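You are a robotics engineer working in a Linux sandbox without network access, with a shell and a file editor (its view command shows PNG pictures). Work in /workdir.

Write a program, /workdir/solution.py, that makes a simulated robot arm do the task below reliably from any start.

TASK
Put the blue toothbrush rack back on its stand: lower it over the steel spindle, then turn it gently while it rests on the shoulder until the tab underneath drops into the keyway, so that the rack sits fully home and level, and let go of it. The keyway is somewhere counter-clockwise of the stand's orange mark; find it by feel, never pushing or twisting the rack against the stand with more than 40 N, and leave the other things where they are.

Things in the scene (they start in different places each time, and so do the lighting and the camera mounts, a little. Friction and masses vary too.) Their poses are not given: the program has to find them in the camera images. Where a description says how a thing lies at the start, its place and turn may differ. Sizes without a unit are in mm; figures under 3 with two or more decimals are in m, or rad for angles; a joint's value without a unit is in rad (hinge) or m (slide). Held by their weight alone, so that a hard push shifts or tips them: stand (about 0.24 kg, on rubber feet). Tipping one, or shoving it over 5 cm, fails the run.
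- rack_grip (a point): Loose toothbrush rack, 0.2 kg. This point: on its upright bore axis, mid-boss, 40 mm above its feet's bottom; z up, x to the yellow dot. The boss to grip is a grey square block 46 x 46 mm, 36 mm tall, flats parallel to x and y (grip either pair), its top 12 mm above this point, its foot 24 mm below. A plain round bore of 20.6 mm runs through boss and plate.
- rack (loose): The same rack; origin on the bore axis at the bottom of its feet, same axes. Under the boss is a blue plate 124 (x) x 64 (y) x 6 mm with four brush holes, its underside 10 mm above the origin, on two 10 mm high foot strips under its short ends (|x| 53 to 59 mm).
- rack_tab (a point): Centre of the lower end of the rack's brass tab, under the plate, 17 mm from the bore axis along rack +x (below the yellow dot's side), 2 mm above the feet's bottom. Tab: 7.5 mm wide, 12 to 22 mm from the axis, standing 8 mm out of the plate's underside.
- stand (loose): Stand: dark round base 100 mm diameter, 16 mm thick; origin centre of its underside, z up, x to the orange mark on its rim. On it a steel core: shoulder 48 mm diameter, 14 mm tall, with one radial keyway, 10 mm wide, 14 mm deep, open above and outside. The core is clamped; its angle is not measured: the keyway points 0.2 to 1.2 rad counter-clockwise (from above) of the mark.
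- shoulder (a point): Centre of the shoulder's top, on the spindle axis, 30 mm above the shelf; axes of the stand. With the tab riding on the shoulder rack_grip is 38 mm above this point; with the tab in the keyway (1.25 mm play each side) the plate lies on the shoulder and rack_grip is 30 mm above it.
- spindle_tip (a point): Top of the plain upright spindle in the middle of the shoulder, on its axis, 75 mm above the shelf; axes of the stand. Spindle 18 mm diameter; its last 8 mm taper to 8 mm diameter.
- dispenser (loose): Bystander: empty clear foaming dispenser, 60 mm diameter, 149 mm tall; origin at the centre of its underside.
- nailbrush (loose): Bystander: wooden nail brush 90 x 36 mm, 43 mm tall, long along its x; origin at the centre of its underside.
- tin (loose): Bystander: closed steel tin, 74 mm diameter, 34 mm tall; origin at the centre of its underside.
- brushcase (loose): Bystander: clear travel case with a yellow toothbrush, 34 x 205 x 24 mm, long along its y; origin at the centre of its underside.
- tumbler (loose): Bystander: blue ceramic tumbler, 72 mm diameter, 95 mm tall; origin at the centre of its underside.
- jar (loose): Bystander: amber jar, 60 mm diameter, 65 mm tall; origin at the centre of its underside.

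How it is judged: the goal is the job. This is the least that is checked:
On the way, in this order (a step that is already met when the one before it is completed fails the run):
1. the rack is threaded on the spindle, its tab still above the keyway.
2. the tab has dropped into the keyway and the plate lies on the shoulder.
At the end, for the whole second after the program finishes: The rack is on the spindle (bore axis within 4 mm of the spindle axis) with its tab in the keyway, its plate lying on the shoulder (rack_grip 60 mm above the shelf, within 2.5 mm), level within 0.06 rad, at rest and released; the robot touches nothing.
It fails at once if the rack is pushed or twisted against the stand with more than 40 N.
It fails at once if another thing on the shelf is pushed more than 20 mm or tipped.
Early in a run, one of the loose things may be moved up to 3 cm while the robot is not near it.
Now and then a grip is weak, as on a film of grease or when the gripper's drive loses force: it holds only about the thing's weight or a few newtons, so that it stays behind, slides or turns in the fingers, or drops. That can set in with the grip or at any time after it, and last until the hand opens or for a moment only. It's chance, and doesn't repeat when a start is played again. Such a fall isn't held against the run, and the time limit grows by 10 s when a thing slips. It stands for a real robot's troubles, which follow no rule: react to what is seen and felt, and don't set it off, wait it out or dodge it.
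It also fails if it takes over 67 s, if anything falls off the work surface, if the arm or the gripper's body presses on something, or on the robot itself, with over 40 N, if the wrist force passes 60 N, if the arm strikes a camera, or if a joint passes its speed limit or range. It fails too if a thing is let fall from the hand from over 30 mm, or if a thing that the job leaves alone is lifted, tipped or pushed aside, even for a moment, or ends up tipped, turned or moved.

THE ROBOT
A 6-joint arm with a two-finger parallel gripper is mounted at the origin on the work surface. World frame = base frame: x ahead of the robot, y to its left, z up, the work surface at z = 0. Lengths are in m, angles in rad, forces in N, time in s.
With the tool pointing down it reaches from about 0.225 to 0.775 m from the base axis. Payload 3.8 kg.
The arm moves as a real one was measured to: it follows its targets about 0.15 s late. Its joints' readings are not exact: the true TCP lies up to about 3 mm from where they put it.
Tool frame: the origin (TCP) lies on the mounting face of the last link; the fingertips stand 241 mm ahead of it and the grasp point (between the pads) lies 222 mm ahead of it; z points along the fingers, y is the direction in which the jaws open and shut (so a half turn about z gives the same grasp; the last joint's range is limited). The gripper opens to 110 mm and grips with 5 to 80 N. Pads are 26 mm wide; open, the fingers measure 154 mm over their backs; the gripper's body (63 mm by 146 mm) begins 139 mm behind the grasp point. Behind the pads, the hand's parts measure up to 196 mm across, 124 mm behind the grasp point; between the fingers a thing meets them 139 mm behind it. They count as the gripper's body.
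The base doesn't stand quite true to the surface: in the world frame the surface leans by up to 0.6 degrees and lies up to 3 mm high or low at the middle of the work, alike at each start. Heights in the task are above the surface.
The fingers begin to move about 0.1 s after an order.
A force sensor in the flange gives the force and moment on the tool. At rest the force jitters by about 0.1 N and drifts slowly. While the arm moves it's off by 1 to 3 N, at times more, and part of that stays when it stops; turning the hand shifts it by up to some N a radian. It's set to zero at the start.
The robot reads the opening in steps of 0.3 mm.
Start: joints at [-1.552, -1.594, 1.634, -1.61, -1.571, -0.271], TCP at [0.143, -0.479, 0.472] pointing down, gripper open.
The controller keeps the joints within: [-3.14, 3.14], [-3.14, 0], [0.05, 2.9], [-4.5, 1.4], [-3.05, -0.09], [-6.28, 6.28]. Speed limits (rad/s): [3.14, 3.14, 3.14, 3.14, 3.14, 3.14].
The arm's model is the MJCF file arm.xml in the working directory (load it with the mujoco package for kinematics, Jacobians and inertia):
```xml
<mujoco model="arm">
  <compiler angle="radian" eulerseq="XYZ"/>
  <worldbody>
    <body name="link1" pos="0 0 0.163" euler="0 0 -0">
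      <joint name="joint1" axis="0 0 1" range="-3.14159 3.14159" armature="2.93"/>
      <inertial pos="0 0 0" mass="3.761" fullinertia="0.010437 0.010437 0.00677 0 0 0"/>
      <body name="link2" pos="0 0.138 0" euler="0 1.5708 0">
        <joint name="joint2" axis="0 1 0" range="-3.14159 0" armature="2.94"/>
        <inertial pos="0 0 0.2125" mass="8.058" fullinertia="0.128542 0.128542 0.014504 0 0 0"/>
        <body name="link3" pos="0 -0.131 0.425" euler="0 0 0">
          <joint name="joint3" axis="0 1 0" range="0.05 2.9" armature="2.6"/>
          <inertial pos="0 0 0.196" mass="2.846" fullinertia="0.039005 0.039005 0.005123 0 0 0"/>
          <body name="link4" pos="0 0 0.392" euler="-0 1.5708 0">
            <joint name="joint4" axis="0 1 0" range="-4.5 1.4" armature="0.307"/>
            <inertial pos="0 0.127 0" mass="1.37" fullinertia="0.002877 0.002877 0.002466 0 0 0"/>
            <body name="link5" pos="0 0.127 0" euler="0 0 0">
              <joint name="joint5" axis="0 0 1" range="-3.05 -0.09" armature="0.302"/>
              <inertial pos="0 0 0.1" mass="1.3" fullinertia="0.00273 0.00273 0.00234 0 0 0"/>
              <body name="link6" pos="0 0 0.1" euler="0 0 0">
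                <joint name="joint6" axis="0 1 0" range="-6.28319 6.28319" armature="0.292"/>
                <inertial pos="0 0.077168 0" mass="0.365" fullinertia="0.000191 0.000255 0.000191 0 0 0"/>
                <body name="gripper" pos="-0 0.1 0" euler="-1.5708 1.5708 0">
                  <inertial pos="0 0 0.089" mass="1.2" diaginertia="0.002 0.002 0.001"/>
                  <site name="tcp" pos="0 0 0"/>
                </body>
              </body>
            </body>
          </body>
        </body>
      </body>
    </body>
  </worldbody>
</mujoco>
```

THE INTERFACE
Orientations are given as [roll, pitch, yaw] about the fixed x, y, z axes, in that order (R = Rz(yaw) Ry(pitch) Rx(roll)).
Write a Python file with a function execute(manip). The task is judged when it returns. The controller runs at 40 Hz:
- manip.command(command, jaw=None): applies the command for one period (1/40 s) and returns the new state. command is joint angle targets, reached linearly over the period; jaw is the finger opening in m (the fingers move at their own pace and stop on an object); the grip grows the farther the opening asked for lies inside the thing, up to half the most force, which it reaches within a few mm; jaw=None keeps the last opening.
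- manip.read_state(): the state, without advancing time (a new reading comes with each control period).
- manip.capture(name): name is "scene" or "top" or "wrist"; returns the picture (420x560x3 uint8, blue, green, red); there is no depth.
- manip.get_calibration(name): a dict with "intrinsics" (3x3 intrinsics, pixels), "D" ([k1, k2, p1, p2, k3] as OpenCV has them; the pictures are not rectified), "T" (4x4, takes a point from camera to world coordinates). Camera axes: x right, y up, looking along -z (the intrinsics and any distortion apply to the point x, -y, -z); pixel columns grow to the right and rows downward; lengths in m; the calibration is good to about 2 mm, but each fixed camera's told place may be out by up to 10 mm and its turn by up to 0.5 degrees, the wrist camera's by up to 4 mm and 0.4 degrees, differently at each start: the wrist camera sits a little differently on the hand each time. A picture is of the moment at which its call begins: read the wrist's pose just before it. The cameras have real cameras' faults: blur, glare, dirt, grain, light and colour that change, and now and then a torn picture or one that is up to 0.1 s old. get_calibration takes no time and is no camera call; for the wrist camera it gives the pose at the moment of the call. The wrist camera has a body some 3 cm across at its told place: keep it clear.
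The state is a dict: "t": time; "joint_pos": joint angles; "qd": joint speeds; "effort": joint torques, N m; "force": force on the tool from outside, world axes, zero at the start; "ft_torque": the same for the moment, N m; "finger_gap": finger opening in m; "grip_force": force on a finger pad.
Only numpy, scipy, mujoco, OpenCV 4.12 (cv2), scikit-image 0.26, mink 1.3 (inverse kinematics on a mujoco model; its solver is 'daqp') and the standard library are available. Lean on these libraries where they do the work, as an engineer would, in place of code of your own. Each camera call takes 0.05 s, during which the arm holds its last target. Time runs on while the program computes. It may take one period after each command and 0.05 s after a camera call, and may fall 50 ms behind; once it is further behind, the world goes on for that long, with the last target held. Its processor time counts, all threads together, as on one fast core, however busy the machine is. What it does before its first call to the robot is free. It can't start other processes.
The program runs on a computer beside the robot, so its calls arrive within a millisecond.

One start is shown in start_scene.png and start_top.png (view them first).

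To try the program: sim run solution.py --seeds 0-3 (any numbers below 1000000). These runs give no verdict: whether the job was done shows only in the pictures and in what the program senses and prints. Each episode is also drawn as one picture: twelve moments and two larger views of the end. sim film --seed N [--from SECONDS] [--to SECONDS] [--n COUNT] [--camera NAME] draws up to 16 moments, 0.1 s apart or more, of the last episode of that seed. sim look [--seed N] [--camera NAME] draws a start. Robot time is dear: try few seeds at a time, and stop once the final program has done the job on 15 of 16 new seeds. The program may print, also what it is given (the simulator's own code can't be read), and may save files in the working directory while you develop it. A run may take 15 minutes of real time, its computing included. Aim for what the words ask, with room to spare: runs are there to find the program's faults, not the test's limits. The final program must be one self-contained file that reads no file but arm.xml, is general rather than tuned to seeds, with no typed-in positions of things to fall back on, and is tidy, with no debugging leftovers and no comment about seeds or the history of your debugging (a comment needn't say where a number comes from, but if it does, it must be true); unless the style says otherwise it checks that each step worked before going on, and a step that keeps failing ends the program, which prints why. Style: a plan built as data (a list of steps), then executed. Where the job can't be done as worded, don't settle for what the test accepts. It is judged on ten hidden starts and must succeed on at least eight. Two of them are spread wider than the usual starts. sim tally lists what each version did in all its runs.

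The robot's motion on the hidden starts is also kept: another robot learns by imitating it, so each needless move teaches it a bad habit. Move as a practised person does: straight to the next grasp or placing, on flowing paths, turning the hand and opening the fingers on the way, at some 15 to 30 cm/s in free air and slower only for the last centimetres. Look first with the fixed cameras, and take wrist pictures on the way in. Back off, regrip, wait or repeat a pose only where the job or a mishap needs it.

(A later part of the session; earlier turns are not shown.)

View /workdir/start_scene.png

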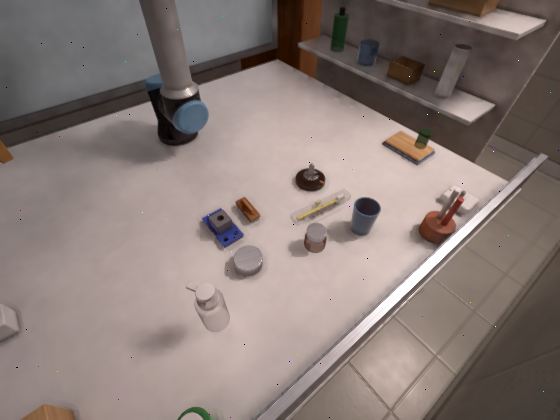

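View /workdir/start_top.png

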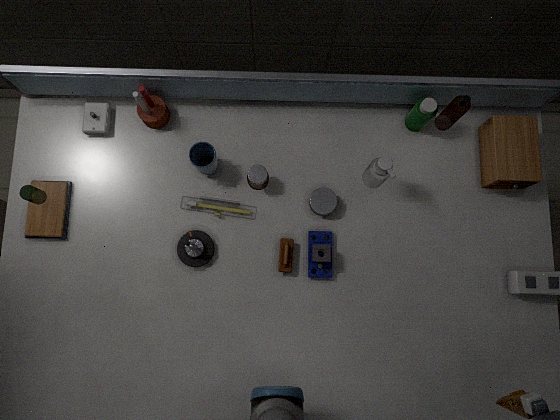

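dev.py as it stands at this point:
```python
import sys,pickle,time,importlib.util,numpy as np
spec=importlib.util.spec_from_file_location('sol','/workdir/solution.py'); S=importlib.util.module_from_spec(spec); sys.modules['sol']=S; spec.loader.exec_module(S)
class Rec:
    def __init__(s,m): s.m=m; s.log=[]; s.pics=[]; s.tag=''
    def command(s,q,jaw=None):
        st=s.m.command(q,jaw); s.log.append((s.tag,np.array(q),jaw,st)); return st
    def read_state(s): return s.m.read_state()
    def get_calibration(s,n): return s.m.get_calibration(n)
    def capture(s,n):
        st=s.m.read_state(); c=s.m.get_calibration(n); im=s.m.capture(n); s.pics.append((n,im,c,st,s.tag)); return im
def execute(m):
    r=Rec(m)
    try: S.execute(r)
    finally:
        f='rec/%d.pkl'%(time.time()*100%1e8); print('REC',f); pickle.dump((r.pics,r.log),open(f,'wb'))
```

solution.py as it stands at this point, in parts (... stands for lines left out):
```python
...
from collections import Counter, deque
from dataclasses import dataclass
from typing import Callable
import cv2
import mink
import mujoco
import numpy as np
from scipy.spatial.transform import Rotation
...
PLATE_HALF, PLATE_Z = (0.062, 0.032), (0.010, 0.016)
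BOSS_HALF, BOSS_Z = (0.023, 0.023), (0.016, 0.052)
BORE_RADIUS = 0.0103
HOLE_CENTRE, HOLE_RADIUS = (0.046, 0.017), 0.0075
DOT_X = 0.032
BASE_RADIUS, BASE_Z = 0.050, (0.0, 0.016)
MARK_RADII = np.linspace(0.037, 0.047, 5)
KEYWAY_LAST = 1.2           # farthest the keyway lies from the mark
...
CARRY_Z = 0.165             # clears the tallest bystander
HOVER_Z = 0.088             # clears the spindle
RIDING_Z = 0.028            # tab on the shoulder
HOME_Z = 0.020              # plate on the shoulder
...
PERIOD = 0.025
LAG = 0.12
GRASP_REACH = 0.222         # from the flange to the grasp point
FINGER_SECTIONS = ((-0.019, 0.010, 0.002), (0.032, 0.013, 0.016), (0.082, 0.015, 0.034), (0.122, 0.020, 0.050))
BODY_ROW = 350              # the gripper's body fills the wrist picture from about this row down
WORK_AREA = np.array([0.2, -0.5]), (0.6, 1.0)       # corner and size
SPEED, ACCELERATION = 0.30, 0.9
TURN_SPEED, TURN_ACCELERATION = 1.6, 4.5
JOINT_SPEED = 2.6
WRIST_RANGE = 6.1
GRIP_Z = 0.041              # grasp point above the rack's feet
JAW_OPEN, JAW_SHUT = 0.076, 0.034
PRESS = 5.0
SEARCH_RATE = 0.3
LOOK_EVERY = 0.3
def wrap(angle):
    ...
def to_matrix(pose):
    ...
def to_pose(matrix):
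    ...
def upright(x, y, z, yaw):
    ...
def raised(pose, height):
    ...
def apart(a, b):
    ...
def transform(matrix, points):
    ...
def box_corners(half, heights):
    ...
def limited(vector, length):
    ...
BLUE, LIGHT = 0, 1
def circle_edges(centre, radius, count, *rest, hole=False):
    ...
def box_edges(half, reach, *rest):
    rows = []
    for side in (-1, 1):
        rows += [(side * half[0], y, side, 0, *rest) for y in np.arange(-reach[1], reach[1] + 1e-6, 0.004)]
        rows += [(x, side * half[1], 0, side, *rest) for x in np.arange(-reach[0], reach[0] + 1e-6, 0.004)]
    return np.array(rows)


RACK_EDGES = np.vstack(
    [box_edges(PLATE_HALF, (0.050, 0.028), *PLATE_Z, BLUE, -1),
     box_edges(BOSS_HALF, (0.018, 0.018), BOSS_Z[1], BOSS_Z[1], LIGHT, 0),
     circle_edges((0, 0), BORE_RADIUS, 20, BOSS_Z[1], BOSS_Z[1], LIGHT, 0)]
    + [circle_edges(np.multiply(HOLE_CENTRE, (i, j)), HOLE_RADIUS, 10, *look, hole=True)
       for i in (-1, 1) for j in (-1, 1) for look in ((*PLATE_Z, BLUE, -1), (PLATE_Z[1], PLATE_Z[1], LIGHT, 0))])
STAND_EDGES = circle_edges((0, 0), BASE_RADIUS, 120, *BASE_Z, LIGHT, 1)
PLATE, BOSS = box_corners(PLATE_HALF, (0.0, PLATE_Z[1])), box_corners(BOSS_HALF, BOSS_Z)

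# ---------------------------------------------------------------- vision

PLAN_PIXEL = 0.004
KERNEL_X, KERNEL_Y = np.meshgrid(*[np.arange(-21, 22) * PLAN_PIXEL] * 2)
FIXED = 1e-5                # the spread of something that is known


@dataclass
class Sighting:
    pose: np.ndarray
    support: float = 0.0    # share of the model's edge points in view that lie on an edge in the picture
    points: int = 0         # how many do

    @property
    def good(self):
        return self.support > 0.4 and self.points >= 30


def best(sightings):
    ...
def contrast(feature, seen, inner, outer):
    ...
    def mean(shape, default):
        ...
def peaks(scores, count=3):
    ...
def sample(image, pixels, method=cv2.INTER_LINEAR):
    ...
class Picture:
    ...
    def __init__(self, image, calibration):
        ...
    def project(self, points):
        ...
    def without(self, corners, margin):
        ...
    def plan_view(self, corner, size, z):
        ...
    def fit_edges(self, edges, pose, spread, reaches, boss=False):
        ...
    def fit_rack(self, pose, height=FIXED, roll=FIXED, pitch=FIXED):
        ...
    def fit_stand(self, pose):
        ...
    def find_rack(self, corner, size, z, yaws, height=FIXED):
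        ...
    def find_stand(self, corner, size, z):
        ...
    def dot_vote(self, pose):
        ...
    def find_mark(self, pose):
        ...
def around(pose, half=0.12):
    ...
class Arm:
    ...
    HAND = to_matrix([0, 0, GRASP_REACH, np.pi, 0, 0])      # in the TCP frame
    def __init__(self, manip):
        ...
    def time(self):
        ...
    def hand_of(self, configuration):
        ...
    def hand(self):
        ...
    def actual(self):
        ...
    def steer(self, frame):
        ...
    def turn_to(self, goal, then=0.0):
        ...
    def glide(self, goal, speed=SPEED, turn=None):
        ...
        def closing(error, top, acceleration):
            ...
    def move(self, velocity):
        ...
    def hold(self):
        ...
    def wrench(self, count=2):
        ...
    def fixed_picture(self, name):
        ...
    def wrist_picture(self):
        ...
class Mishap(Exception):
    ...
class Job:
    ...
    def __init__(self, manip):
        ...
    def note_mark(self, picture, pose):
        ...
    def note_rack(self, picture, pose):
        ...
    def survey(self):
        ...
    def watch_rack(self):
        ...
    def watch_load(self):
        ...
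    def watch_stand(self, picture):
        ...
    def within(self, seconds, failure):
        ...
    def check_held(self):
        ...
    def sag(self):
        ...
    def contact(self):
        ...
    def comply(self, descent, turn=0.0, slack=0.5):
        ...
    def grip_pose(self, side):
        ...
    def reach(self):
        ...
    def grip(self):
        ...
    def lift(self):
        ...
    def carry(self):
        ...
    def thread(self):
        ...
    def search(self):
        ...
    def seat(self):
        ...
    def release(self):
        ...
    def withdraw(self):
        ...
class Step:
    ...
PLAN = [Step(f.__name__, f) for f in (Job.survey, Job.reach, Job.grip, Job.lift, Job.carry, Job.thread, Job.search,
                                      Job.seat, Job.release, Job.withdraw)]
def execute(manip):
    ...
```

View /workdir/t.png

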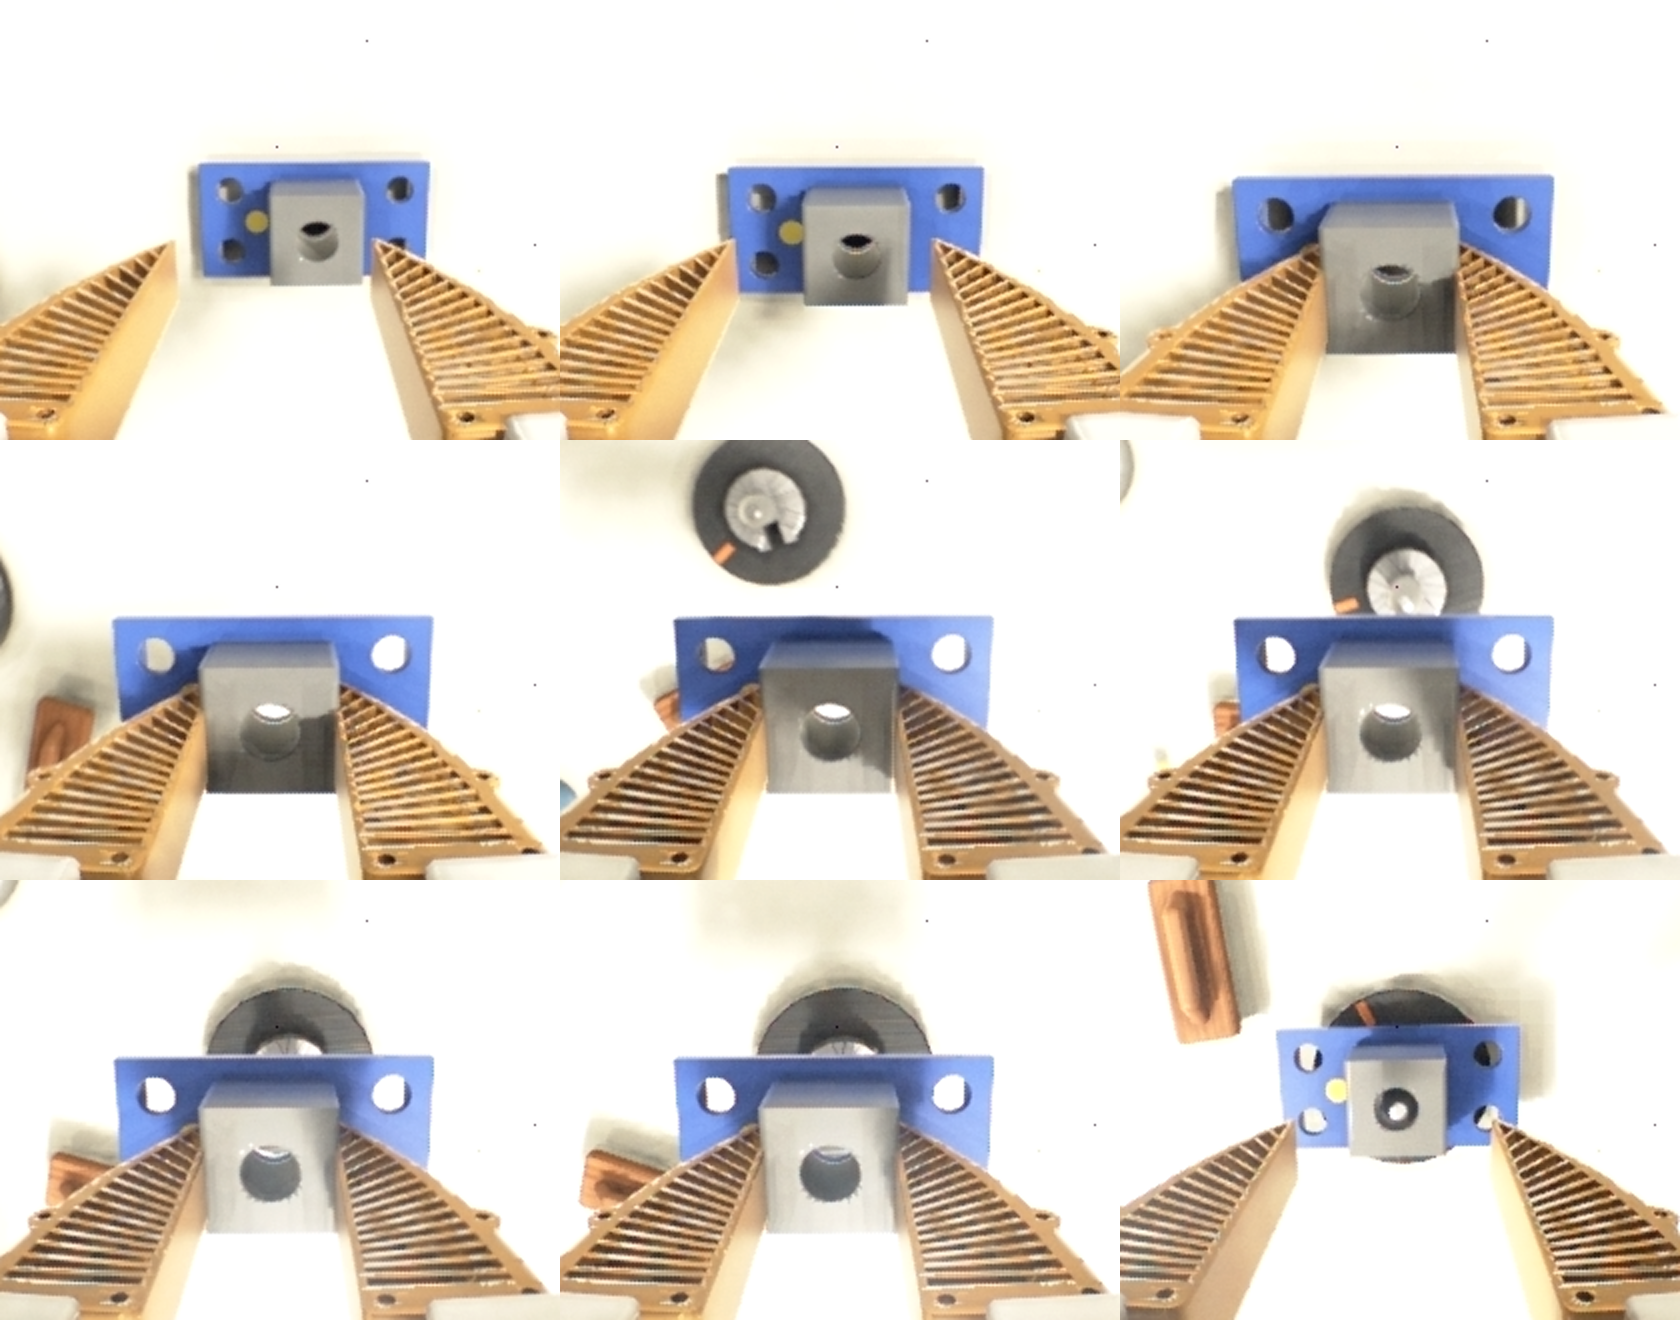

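```bash
cd /workdir; sed -i 's/    @property\n    def good//' solution.py; python - <<'E'
s=open('solution.py').read()
s=s.replace('''    @property
    def good(self):''','''    def __repr__(self): return "%s %.2f %d" % (self.pose[[0,1,2,3,5]], self.support, self.points)  # DBG
    @property
    def good(self):''')
open('solution.py','w').write(s)
E
sim run dev.py --seeds 8,11,20,37,39 | grep -v "DBG [0-9.]* [a-z]*$"
```

```text
seed 8: ran (18.56 s, 0.08 s of it while the program computed)
  peaks (forces smoothed over 0.04 s; joint_speed as a share of its limit): {'wrist_N': 5.73, 'joint_speed': 0.54}
  printed:
    DBG top rack [ 0.5225  0.3794 -0.     -0.      1.2626] 0.63 129
    DBG top stand [ 0.4876 -0.2217 -0.      0.     -0.    ] 0.57 69
    DBG 3.16 rack [ 0.5387  0.3924 -0.0023  0.     -1.8804] 0.34 62 [0.4792 0.2797 0.2179] 0.4
    DBG 3.46 rack [ 0.5393  0.3922 -0.0028 -0.     -1.8672] 0.22 44 [0.5068 0.3423 0.1896] 0.8
    DBG 3.76 rack [ 0.5386  0.3921 -0.0008  0.     -1.8672] 0.34 61 [0.5201 0.3734 0.1311] 0.8
    DBG 4.06 rack [ 0.5388  0.3918 -0.0013  0.     -1.8645] 0.42 70 [0.5223 0.3791 0.0941] 0.4
    DBG 4.36 rack [ 0.5436  0.3949  0.0005  0.     -1.8595] 0.40 66 [0.5288 0.3842 0.0923] 0.4
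    DBG 4.66 rack [ 0.539   0.3915 -0.0018  0.     -1.8696] 0.42 71 [0.5413 0.3934 0.0879] 0.8
    DBG 4.96 rack [ 0.5389  0.3913 -0.0018  0.     -1.8667] 0.40 67 [0.5405 0.3926 0.0856] 0.8
    DBG 5.26 rack [ 0.5391  0.3913 -0.002   0.     -1.8693] 0.42 70 [0.539  0.3915 0.0854] 0.8
    DBG 6.43 held [ 0.0008 -0.0008 -0.0416  0.0167 -0.     -1.5687] 0.504 63
    DBG 7.03 held not seen [ 0.5357  0.3425  0.123   0.0095 -1.6219] 0.37 46
    DBG 7.63 held [-0.0004 -0.0006 -0.0414 -0.003   0.     -1.5676] 0.488 61
    DBG 8.23 held not seen [ 0.5079  0.0223  0.1639 -0.0054 -0.5494] 0.37 46
    DBG 8.83 held not seen [ 0.4944 -0.1413  0.1641  0.0197 -0.2131] 0.35 44
    DBG 8.83 stand [ 0.491  -0.2124 -0.0013  0.     -0.1387] 0.58 70 [ 0.4947 -0.1417  0.1635] -0.12641801807571837
    DBG 9.13 held [-0.0001 -0.0003 -0.041   0.0089  0.0001 -1.5686] 0.47619047619047616 60
    DBG 9.13 stand [ 0.4907 -0.2112 -0.0013  0.     -0.1325] 0.67 41 [ 0.4905 -0.2003  0.1492] None
    DBG 9.46 held [-0.0002 -0.0004 -0.0413  0.0062  0.     -1.5688] 0.4523809523809524 57
    DBG 9.46 stand [ 0.4906 -0.211  -0.0013  0.     -0.    ] 0.65 30 [ 0.4905 -0.2117  0.1017] None
    DBG 12.76 touch [-0.0001 -0.0003  0.0302  0.      0.0002 -0.    ]
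    DBG 15.63 drop [-0.0007 -0.0013  0.028   0.0006  0.0002  0.69  ]
    DBG 16.26 home [-0.0006 -0.0014  0.0222  0.0003  0.0001  0.7374] 0.007841737399592662
    DBG 17.21 rack [ 0.4903 -0.2121  0.0214  0.0003  0.611 ] 0.54 102 [ 0.4902 -0.2124  0.1398] 0.8
    DBG final 0.007336930346613743
    REC rec/21674339.pkl
seed 11: ran (16.71 s, 0.08 s of it while the program computed)
  peaks (forces smoothed over 0.04 s; joint_speed as a share of its limit): {'wrist_N': 9.72, 'joint_speed': 0.33}
  printed:
    DBG top rack [ 0.4323  0.2975 -0.     -0.      0.7545] 0.55 114
    DBG top stand [ 0.4044 -0.255  -0.      0.     -0.    ] 0.74 89
    DBG 2.78 rack [ 0.4442  0.2803 -0.0053  0.      0.7616] 0.40 76 [0.3943 0.1928 0.2186] 0.4
    DBG 3.08 rack [ 0.4443  0.2798 -0.0056  0.      0.7642] 0.45 94 [0.4183 0.2576 0.191 ] 0.8
    DBG 3.38 rack [ 0.4453  0.2793 -0.0041  0.      0.7649] 0.45 93 [0.4356 0.2847 0.1338] 0.8
    DBG 4.58 held [-0.0004  0.0023 -0.0406  0.0098  0.0001 -1.5684] 0.496 62
    DBG 5.18 held [-0.0005  0.0023 -0.0406  0.0084 -0.     -1.5674] 0.536 67
    DBG 5.78 held [-0.0009  0.0024 -0.0406  0.0018 -0.0001 -1.5694] 0.44 55
    DBG 6.38 held [-0.0003  0.0024 -0.0405  0.0128  0.     -1.569 ] 0.544 68
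    DBG 6.38 stand [ 0.4153 -0.2524 -0.0041 -0.     -0.    ] 0.53 64 [ 0.4173 -0.0903  0.1609] -0.3800556005116818
    DBG 6.68 held [-0.0001  0.0022 -0.0415  0.0113  0.     -1.569 ] 0.52 65
    DBG 6.68 stand [ 0.4145 -0.2606 -0.0041  0.      0.    ] 0.32 38 [ 0.415  -0.1658  0.16  ] -0.3887960820840739
    DBG 6.98 held [-0.0003  0.0024 -0.0405  0.0157  0.     -1.57  ] 0.504 63
    DBG 6.98 stand [ 0.4158 -0.2502 -0.0041 -0.     -0.    ] 0.41 28 [ 0.4152 -0.2279  0.1503] -0.37728151160310747
    DBG 7.28 held [-0.0002  0.0024 -0.0402  0.0228  0.0001 -1.5687] 0.592 74
    DBG 7.28 stand [ 0.4154 -0.2499 -0.0041  0.     -0.3763] 0.66 31 [ 0.4152 -0.2498  0.1076] None
    DBG 10.23 touch [-0.      0.0001  0.0313  0.0001  0.0002  0.    ]
    DBG 13.73 drop [ 0.0008 -0.0017  0.0291  0.0007  0.0004  0.8474]
    DBG 14.41 home [ 0.0008 -0.0018  0.0233  0.0003  0.0003  0.8352] 0.007875478436874042
    DBG 15.36 rack [ 0.4139 -0.2529  0.0196 -0.      0.454 ] 0.54 103 [ 0.4165 -0.2517  0.1371] 0.8
    DBG final 0.007474074138507522
    REC rec/21673831.pkl
seed 20: ran (15.92 s, 0.09 s of it while the program computed)
  peaks (forces smoothed over 0.04 s; joint_speed as a share of its limit): {'wrist_N': 7.41, 'joint_speed': 0.35}
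  printed:
    DBG top rack [ 0.4099 -0.1941  0.      0.      0.7878] 0.56 116
    DBG top stand [ 0.4475  0.2211 -0.      0.     -0.    ] 0.78 94
    DBG 1.34 rack [ 0.4176 -0.1716 -0.0054 -0.     -2.3324] 0.45 86 [ 0.3367 -0.2734  0.2172] 0.4
    DBG 1.64 rack [ 0.4106 -0.1822 -0.0006 -0.     -2.3367] 0.41 85 [ 0.3832 -0.2185  0.1956] 0.4
    DBG 1.94 rack [ 0.4139 -0.1787 -0.0184 -0.     -2.3366] 0.40 83 [ 0.409  -0.1849  0.1456] 0.8
    DBG 2.24 rack [ 0.411  -0.183  -0.0046 -0.     -2.3454] 0.40 70 [ 0.4128 -0.1799  0.0982] 0.8
    DBG 2.54 rack [ 0.4106 -0.1838  0.     -0.     -2.3418] 0.42 70 [ 0.4138 -0.1787  0.0842] 0.8
    DBG 2.84 rack [ 0.411  -0.1841  0.0014 -0.     -2.3435] 0.45 73 [ 0.4117 -0.182   0.0847] 0.8
    DBG 3.99 held [ 0.0004  0.0008 -0.0396 -0.0155 -0.      1.5688] 0.5483870967741935 68
    DBG 4.59 held [ 0.0003  0.0007 -0.0413  0.0039 -0.      1.5657] 0.424 53
    DBG 5.19 held [ 0.0003  0.0008 -0.0401 -0.0094  0.      1.5701] 0.424 53
    DBG 5.79 held [-0.      0.0006 -0.0394 -0.0091  0.      1.5714] 0.488 61
    DBG 5.79 stand [ 0.4474  0.2297 -0.0003  0.      0.    ] 0.26 31 [0.4396 0.1332 0.1652] 0.5166646502680079
    DBG 6.09 held [ 0.0001  0.0007 -0.0396 -0.008  -0.      1.5768] 0.56 70
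    DBG 6.09 stand [ 0.4461  0.2371 -0.0003 -0.     -0.    ] 0.30 32 [0.4445 0.1843 0.1595] 0.559033024033864
    DBG 6.39 held [ 0.0002  0.0006 -0.0401 -0.0077  0.      1.5777] 0.488 61
    DBG 6.39 stand [ 0.4493  0.2276 -0.0003 -0.      0.4783] 0.69 40 [0.447  0.2149 0.121 ] None
    DBG 6.69 held [ 0.0005  0.0004 -0.0409 -0.0046  0.      1.5718] 0.408 51
    DBG 6.69 stand [ 0.4494  0.2287 -0.0003  0.      0.4783] 0.77 36 [0.4483 0.2243 0.0924] None
    DBG 10.14 touch [-0.     -0.      0.0272  0.      0.0001  0.    ]
    DBG 13.02 drop [ 0.0002 -0.0013  0.025   0.0005  0.0003  0.6839]
    DBG 13.62 home [ 0.0003 -0.0013  0.0193  0.0002  0.0001  0.6678] 0.007807300488733505
    DBG 14.57 rack [0.4497 0.2282 0.0197 0.0002 1.1408] 0.49 93 [0.4495 0.2277 0.1374] 0.8
    DBG final 0.007070495295695763
    REC rec/21673590.pkl
seed 37: ran (13.57 s, 0.07 s of it while the program computed)
  peaks (forces smoothed over 0.04 s; joint_speed as a share of its limit): {'wrist_N': 8.7, 'joint_speed': 0.38}
  printed:
    DBG top rack [ 0.5379 -0.2703 -0.      0.      0.463 ] 0.70 144
    DBG top stand [0.4739 0.2953 0.     0.     0.    ] 0.42 50
    DBG 1.50 rack [ 0.5332 -0.2681 -0.0061 -0.     -2.6718] 0.65 129 [ 0.4395 -0.3231  0.2184] 0.39215136
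    DBG 1.80 rack [ 0.5325 -0.2692 -0.0042 -0.     -2.6699] 0.62 128 [ 0.4987 -0.2898  0.1884] 0.4
    DBG 2.10 rack [ 0.534  -0.2682 -0.0117  0.     -2.6723] 0.54 107 [ 0.5273 -0.2725  0.1286] 0.8
    DBG 3.27 held [ 0.0006 -0.0003 -0.0407 -0.0051 -0.0004  1.5714] 0.4112903225806452 51
    DBG 3.88 held [-0.0006 -0.0003 -0.0401  0.0121  0.      1.5708] 0.45161290322580644 56
    DBG 4.47 held [-0.0006 -0.0003 -0.0403  0.0147  0.0001  1.571 ] 0.4596774193548387 57
    DBG 5.08 held [ 0.0001 -0.0006 -0.0407  0.0026 -0.      1.5697] 0.5967741935483871 74
    DBG 5.67 held [ 0.0003 -0.0007 -0.0408 -0.0037  0.      1.5647] 0.4112903225806452 51
    DBG 5.67 stand [ 0.4558  0.2895 -0.0052 -0.      0.    ] 0.41 29 [0.4784 0.2558 0.1559] -0.41922611811933763
    DBG 5.97 held not seen [ 0.4752  0.2906  0.1181  0.0134 -0.3646] 0.32 40
    DBG 5.97 stand [ 0.4557  0.2919 -0.0052  0.     -0.    ] 0.43 20 [0.4745 0.2899 0.1174] None
    DBG 6.28 held not seen [ 0.4744  0.2957  0.089   0.0118 -0.36  ] 0.39 48
    DBG 6.28 stand [ 0.455   0.2888 -0.0052  0.     -0.    ] 0.74 26 [0.4737 0.295  0.088 ] None
    DBG 6.58 held not seen [ 0.4745  0.296   0.0841  0.0104 -0.3616] 0.39 48
    DBG 6.58 stand [ 0.4549  0.2889 -0.0052  0.     -0.    ] 0.76 25 [0.4737 0.2952 0.0829] None
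    DBG 6.88 held [-0.0006 -0.0003 -0.0397  0.0105  0.      1.5673] 0.5161290322580645 64
    DBG 6.88 stand [ 0.4548  0.2888 -0.0052 -0.     -0.    ] 0.73 24 [0.4744 0.2959 0.0837] None
    DBG 7.17 held [-0.0006 -0.0003 -0.0398  0.0112  0.      1.5682] 0.4435483870967742 55
    DBG 7.17 stand [ 0.4549  0.2887 -0.0052 -0.     -0.    ] 0.88 29 [0.4739 0.2954 0.0829] None
    DBG 7.47 held [-0.0008 -0.0002 -0.0397  0.015   0.      1.57  ] 0.4112903225806452 51
    DBG 7.47 stand [ 0.4549  0.2887 -0.0052 -0.     -0.    ] 0.73 24 [0.4739 0.2954 0.0826] None
    DBG 7.78 held [-0.0007 -0.0003 -0.04    0.0145 -0.      1.5703] 0.4112903225806452 51
    DBG 7.78 stand [ 0.4551  0.2886 -0.0052 -0.     -0.    ] 0.70 23 [0.4737 0.2952 0.0824] None
    DBG 8.10 held [-0.0003 -0.0004 -0.0403  0.0097  0.      1.5675] 0.4274193548387097 53
    DBG 8.10 stand [ 0.455   0.2886 -0.0052 -0.     -0.    ] 0.58 19 [0.4735 0.295  0.0823] None
    DBG 8.40 held [-0.0007 -0.0003 -0.0399  0.0146  0.      1.5705] 0.4112903225806452 51
    DBG 8.40 stand [ 0.4549  0.2887 -0.0052 -0.     -0.    ] 0.79 26 [0.474  0.2955 0.0829] None
    DBG 8.72 held [ 0.0015 -0.0001 -0.0376 -0.1167  0.0005  1.5697] 0.4523809523809524 57
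    DBG 8.72 stand [ 0.455   0.2887 -0.0052  0.     -0.    ] 0.74 26 [0.4731 0.2932 0.085 ] None
    DBG 9.03 held not seen [ 0.4741  0.2968  0.0816  0.0508 -0.367 ] 0.34 42
    DBG 9.03 stand [ 0.4551  0.2889 -0.0052  0.     -0.    ] 0.81 25 [0.4736 0.2949 0.0831] None
    DBG 9.35 held [-0.0002 -0.0003 -0.0394 -0.0014 -0.0002  1.5669] 0.41935483870967744 52
    DBG 9.35 stand [ 0.4553  0.2893 -0.0052 -0.     -0.    ] 0.82 18 [0.4743 0.297  0.0811] None
    DBG 9.65 held not seen [ 0.4721  0.293   0.0808 -0.1309 -0.3646] 0.32 41
    DBG 9.65 stand [ 0.455   0.289  -0.0052  0.     -0.    ] 0.68 19 [0.4739 0.2955 0.0822] None
    DBG 9.97 held [-0.0003 -0.0003 -0.0398  0.0042 -0.0002  1.5669] 0.4112903225806452 51
    DBG 9.97 stand [ 0.4548  0.2888 -0.0052 -0.     -0.    ] 0.70 23 [0.4737 0.2954 0.0821] None
    DBG 10.28 held [-0.0005 -0.0002 -0.0397  0.0069 -0.0003  1.5689] 0.41935483870967744 52
    DBG 10.28 stand [ 0.4549  0.2887 -0.0052 -0.     -0.    ] 0.79 26 [0.474  0.2954 0.0826] None
    DBG 10.60 held [-0.0006 -0.0003 -0.0397  0.0106  0.      1.5693] 0.45161290322580644 56
    DBG 10.60 stand [ 0.4549  0.2886 -0.0052 -0.      0.    ] 0.79 26 [0.4738 0.2954 0.0826] None
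    DBG 10.90 held [ 0.0002  0.0001 -0.0379 -0.0369  0.0003  1.5742] 0.416 52
    DBG 10.90 stand [ 0.455   0.2887 -0.0052 -0.     -0.    ] 0.82 28 [0.4738 0.2945 0.0845] None
    DBG 11.22 held not seen [ 0.4741  0.2967  0.0812  0.0543 -0.3601] 0.36 45
    DBG 11.22 stand [ 0.4551  0.2897 -0.0052 -0.     -0.    ] 0.50 16 [0.4737 0.2951 0.0829] None
    DBG 11.53 held not seen [ 0.4737  0.2958  0.0814  0.0301 -0.3692] 0.37 46
    DBG 11.53 stand [ 0.455   0.2889 -0.0052  0.     -0.    ] 0.84 26 [0.4738 0.2952 0.0827] None
    DBG 11.85 held [ 0.0002 -0.0003 -0.0395 -0.0112 -0.0002  1.5692] 0.504 63
    DBG 11.85 stand [ 0.455   0.2889 -0.0052 -0.     -0.    ] 0.67 20 [0.4734 0.2954 0.081 ] None
    DBG 12.15 held not seen [ 0.4741  0.2961  0.0818  0.0289 -0.3665] 0.38 47
    DBG 12.15 stand [ 0.4548  0.2881 -0.0052 -0.     -0.    ] 0.84 27 [0.4737 0.2953 0.0822] None
    carry: the wrist camera could not make out the stand
    REC rec/21674527.pkl
seed 39: ran (16.57 s, 0.07 s of it while the program computed)
  peaks (forces smoothed over 0.04 s; joint_speed as a share of its limit): {'wrist_N': 5.94, 'joint_speed': 0.35}
  printed:
    DBG top rack [ 0.5324 -0.1496  0.      0.      0.2978] 0.59 122
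    DBG top stand [ 0.5421  0.3036 -0.     -0.      0.    ] 0.68 81
    DBG 1.73 rack [ 0.5302 -0.1436 -0.0006 -0.     -2.8294] 0.46 72 [ 0.4506 -0.2197  0.2172] 0.4
    DBG 2.02 rack [ 0.542  -0.1332 -0.0096 -0.     -2.8247] 0.41 77 [ 0.5012 -0.1736  0.1894] 0.4
    DBG 2.33 rack [ 0.5306 -0.1452 -0.0008 -0.     -2.829 ] 0.49 97 [ 0.5304 -0.1447  0.1382] 0.8
    DBG 2.62 rack [ 0.5306 -0.1457 -0.0003 -0.     -2.8277] 0.46 85 [ 0.5362 -0.1391  0.0966] 0.8
    DBG 3.77 held [ 0.0007  0.0022 -0.0413 -0.0206  0.0002  1.569 ] 0.488 61
    DBG 4.38 held [-0.0002  0.0022 -0.0414  0.0007 -0.      1.5702] 0.42857142857142855 54
    DBG 4.97 held not seen [ 0.5325  0.0573  0.166  -0.2007 -1.6687] 0.38 48
    DBG 5.58 held [ 0.0007  0.0022 -0.0415 -0.0151  0.0001  1.5695] 0.48412698412698413 61
    DBG 5.58 stand [ 0.5425  0.3104 -0.0006  0.     -0.2639] 0.27 32 [0.5396 0.221  0.1641] -0.25317067015478134
    DBG 5.88 held [-0.0005  0.0023 -0.0412  0.0059 -0.      1.5697] 0.5080645161290323 63
    DBG 5.88 stand [ 0.5417  0.3238 -0.0006 -0.      0.    ] 0.18 15 [0.5423 0.2829 0.1525] -0.17968257116989284
    DBG 6.17 held [ 0.0001  0.0025 -0.0418 -0.002   0.      1.5762] 0.432 54
    DBG 6.17 stand [ 0.5436  0.3121 -0.0006  0.     -0.2639] 0.55 30 [0.542  0.3014 0.1079] None
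    DBG 6.47 held [-0.0003  0.0022 -0.0413  0.0011  0.      1.5667] 0.448 56
    DBG 6.47 stand [ 0.5447  0.3122 -0.0006  0.     -0.    ] 0.67 32 [0.5426 0.3081 0.0921] None
    DBG 10.12 touch [-0.0002 -0.0005  0.0268 -0.0003  0.0003 -0.    ]
    DBG 13.68 drop [-0.0029 -0.0022  0.0246  0.0002  0.0006  0.8928]
    DBG 14.28 home [-0.0029 -0.0022  0.0188  0.0002  0.0004  0.8866] 0.00782447038518879
    DBG 15.22 rack [ 0.5437  0.3114  0.0203 -0.      0.6214] 0.39 75 [0.5423 0.3098 0.1372] 0.8
    DBG final 0.00782447038518879
    REC rec/21677396.pkl
seed 8 drawn, picture: /workdir/pics/film_8_8.png
seed 11 drawn, picture: /workdir/pics/film_8_11.png
seed 20 drawn, picture: /workdir/pics/film_8_20.png
seed 37 drawn, picture: /workdir/pics/film_8_37.png
seed 39 drawn, picture: /workdir/pics/film_8_39.png
5 run
```

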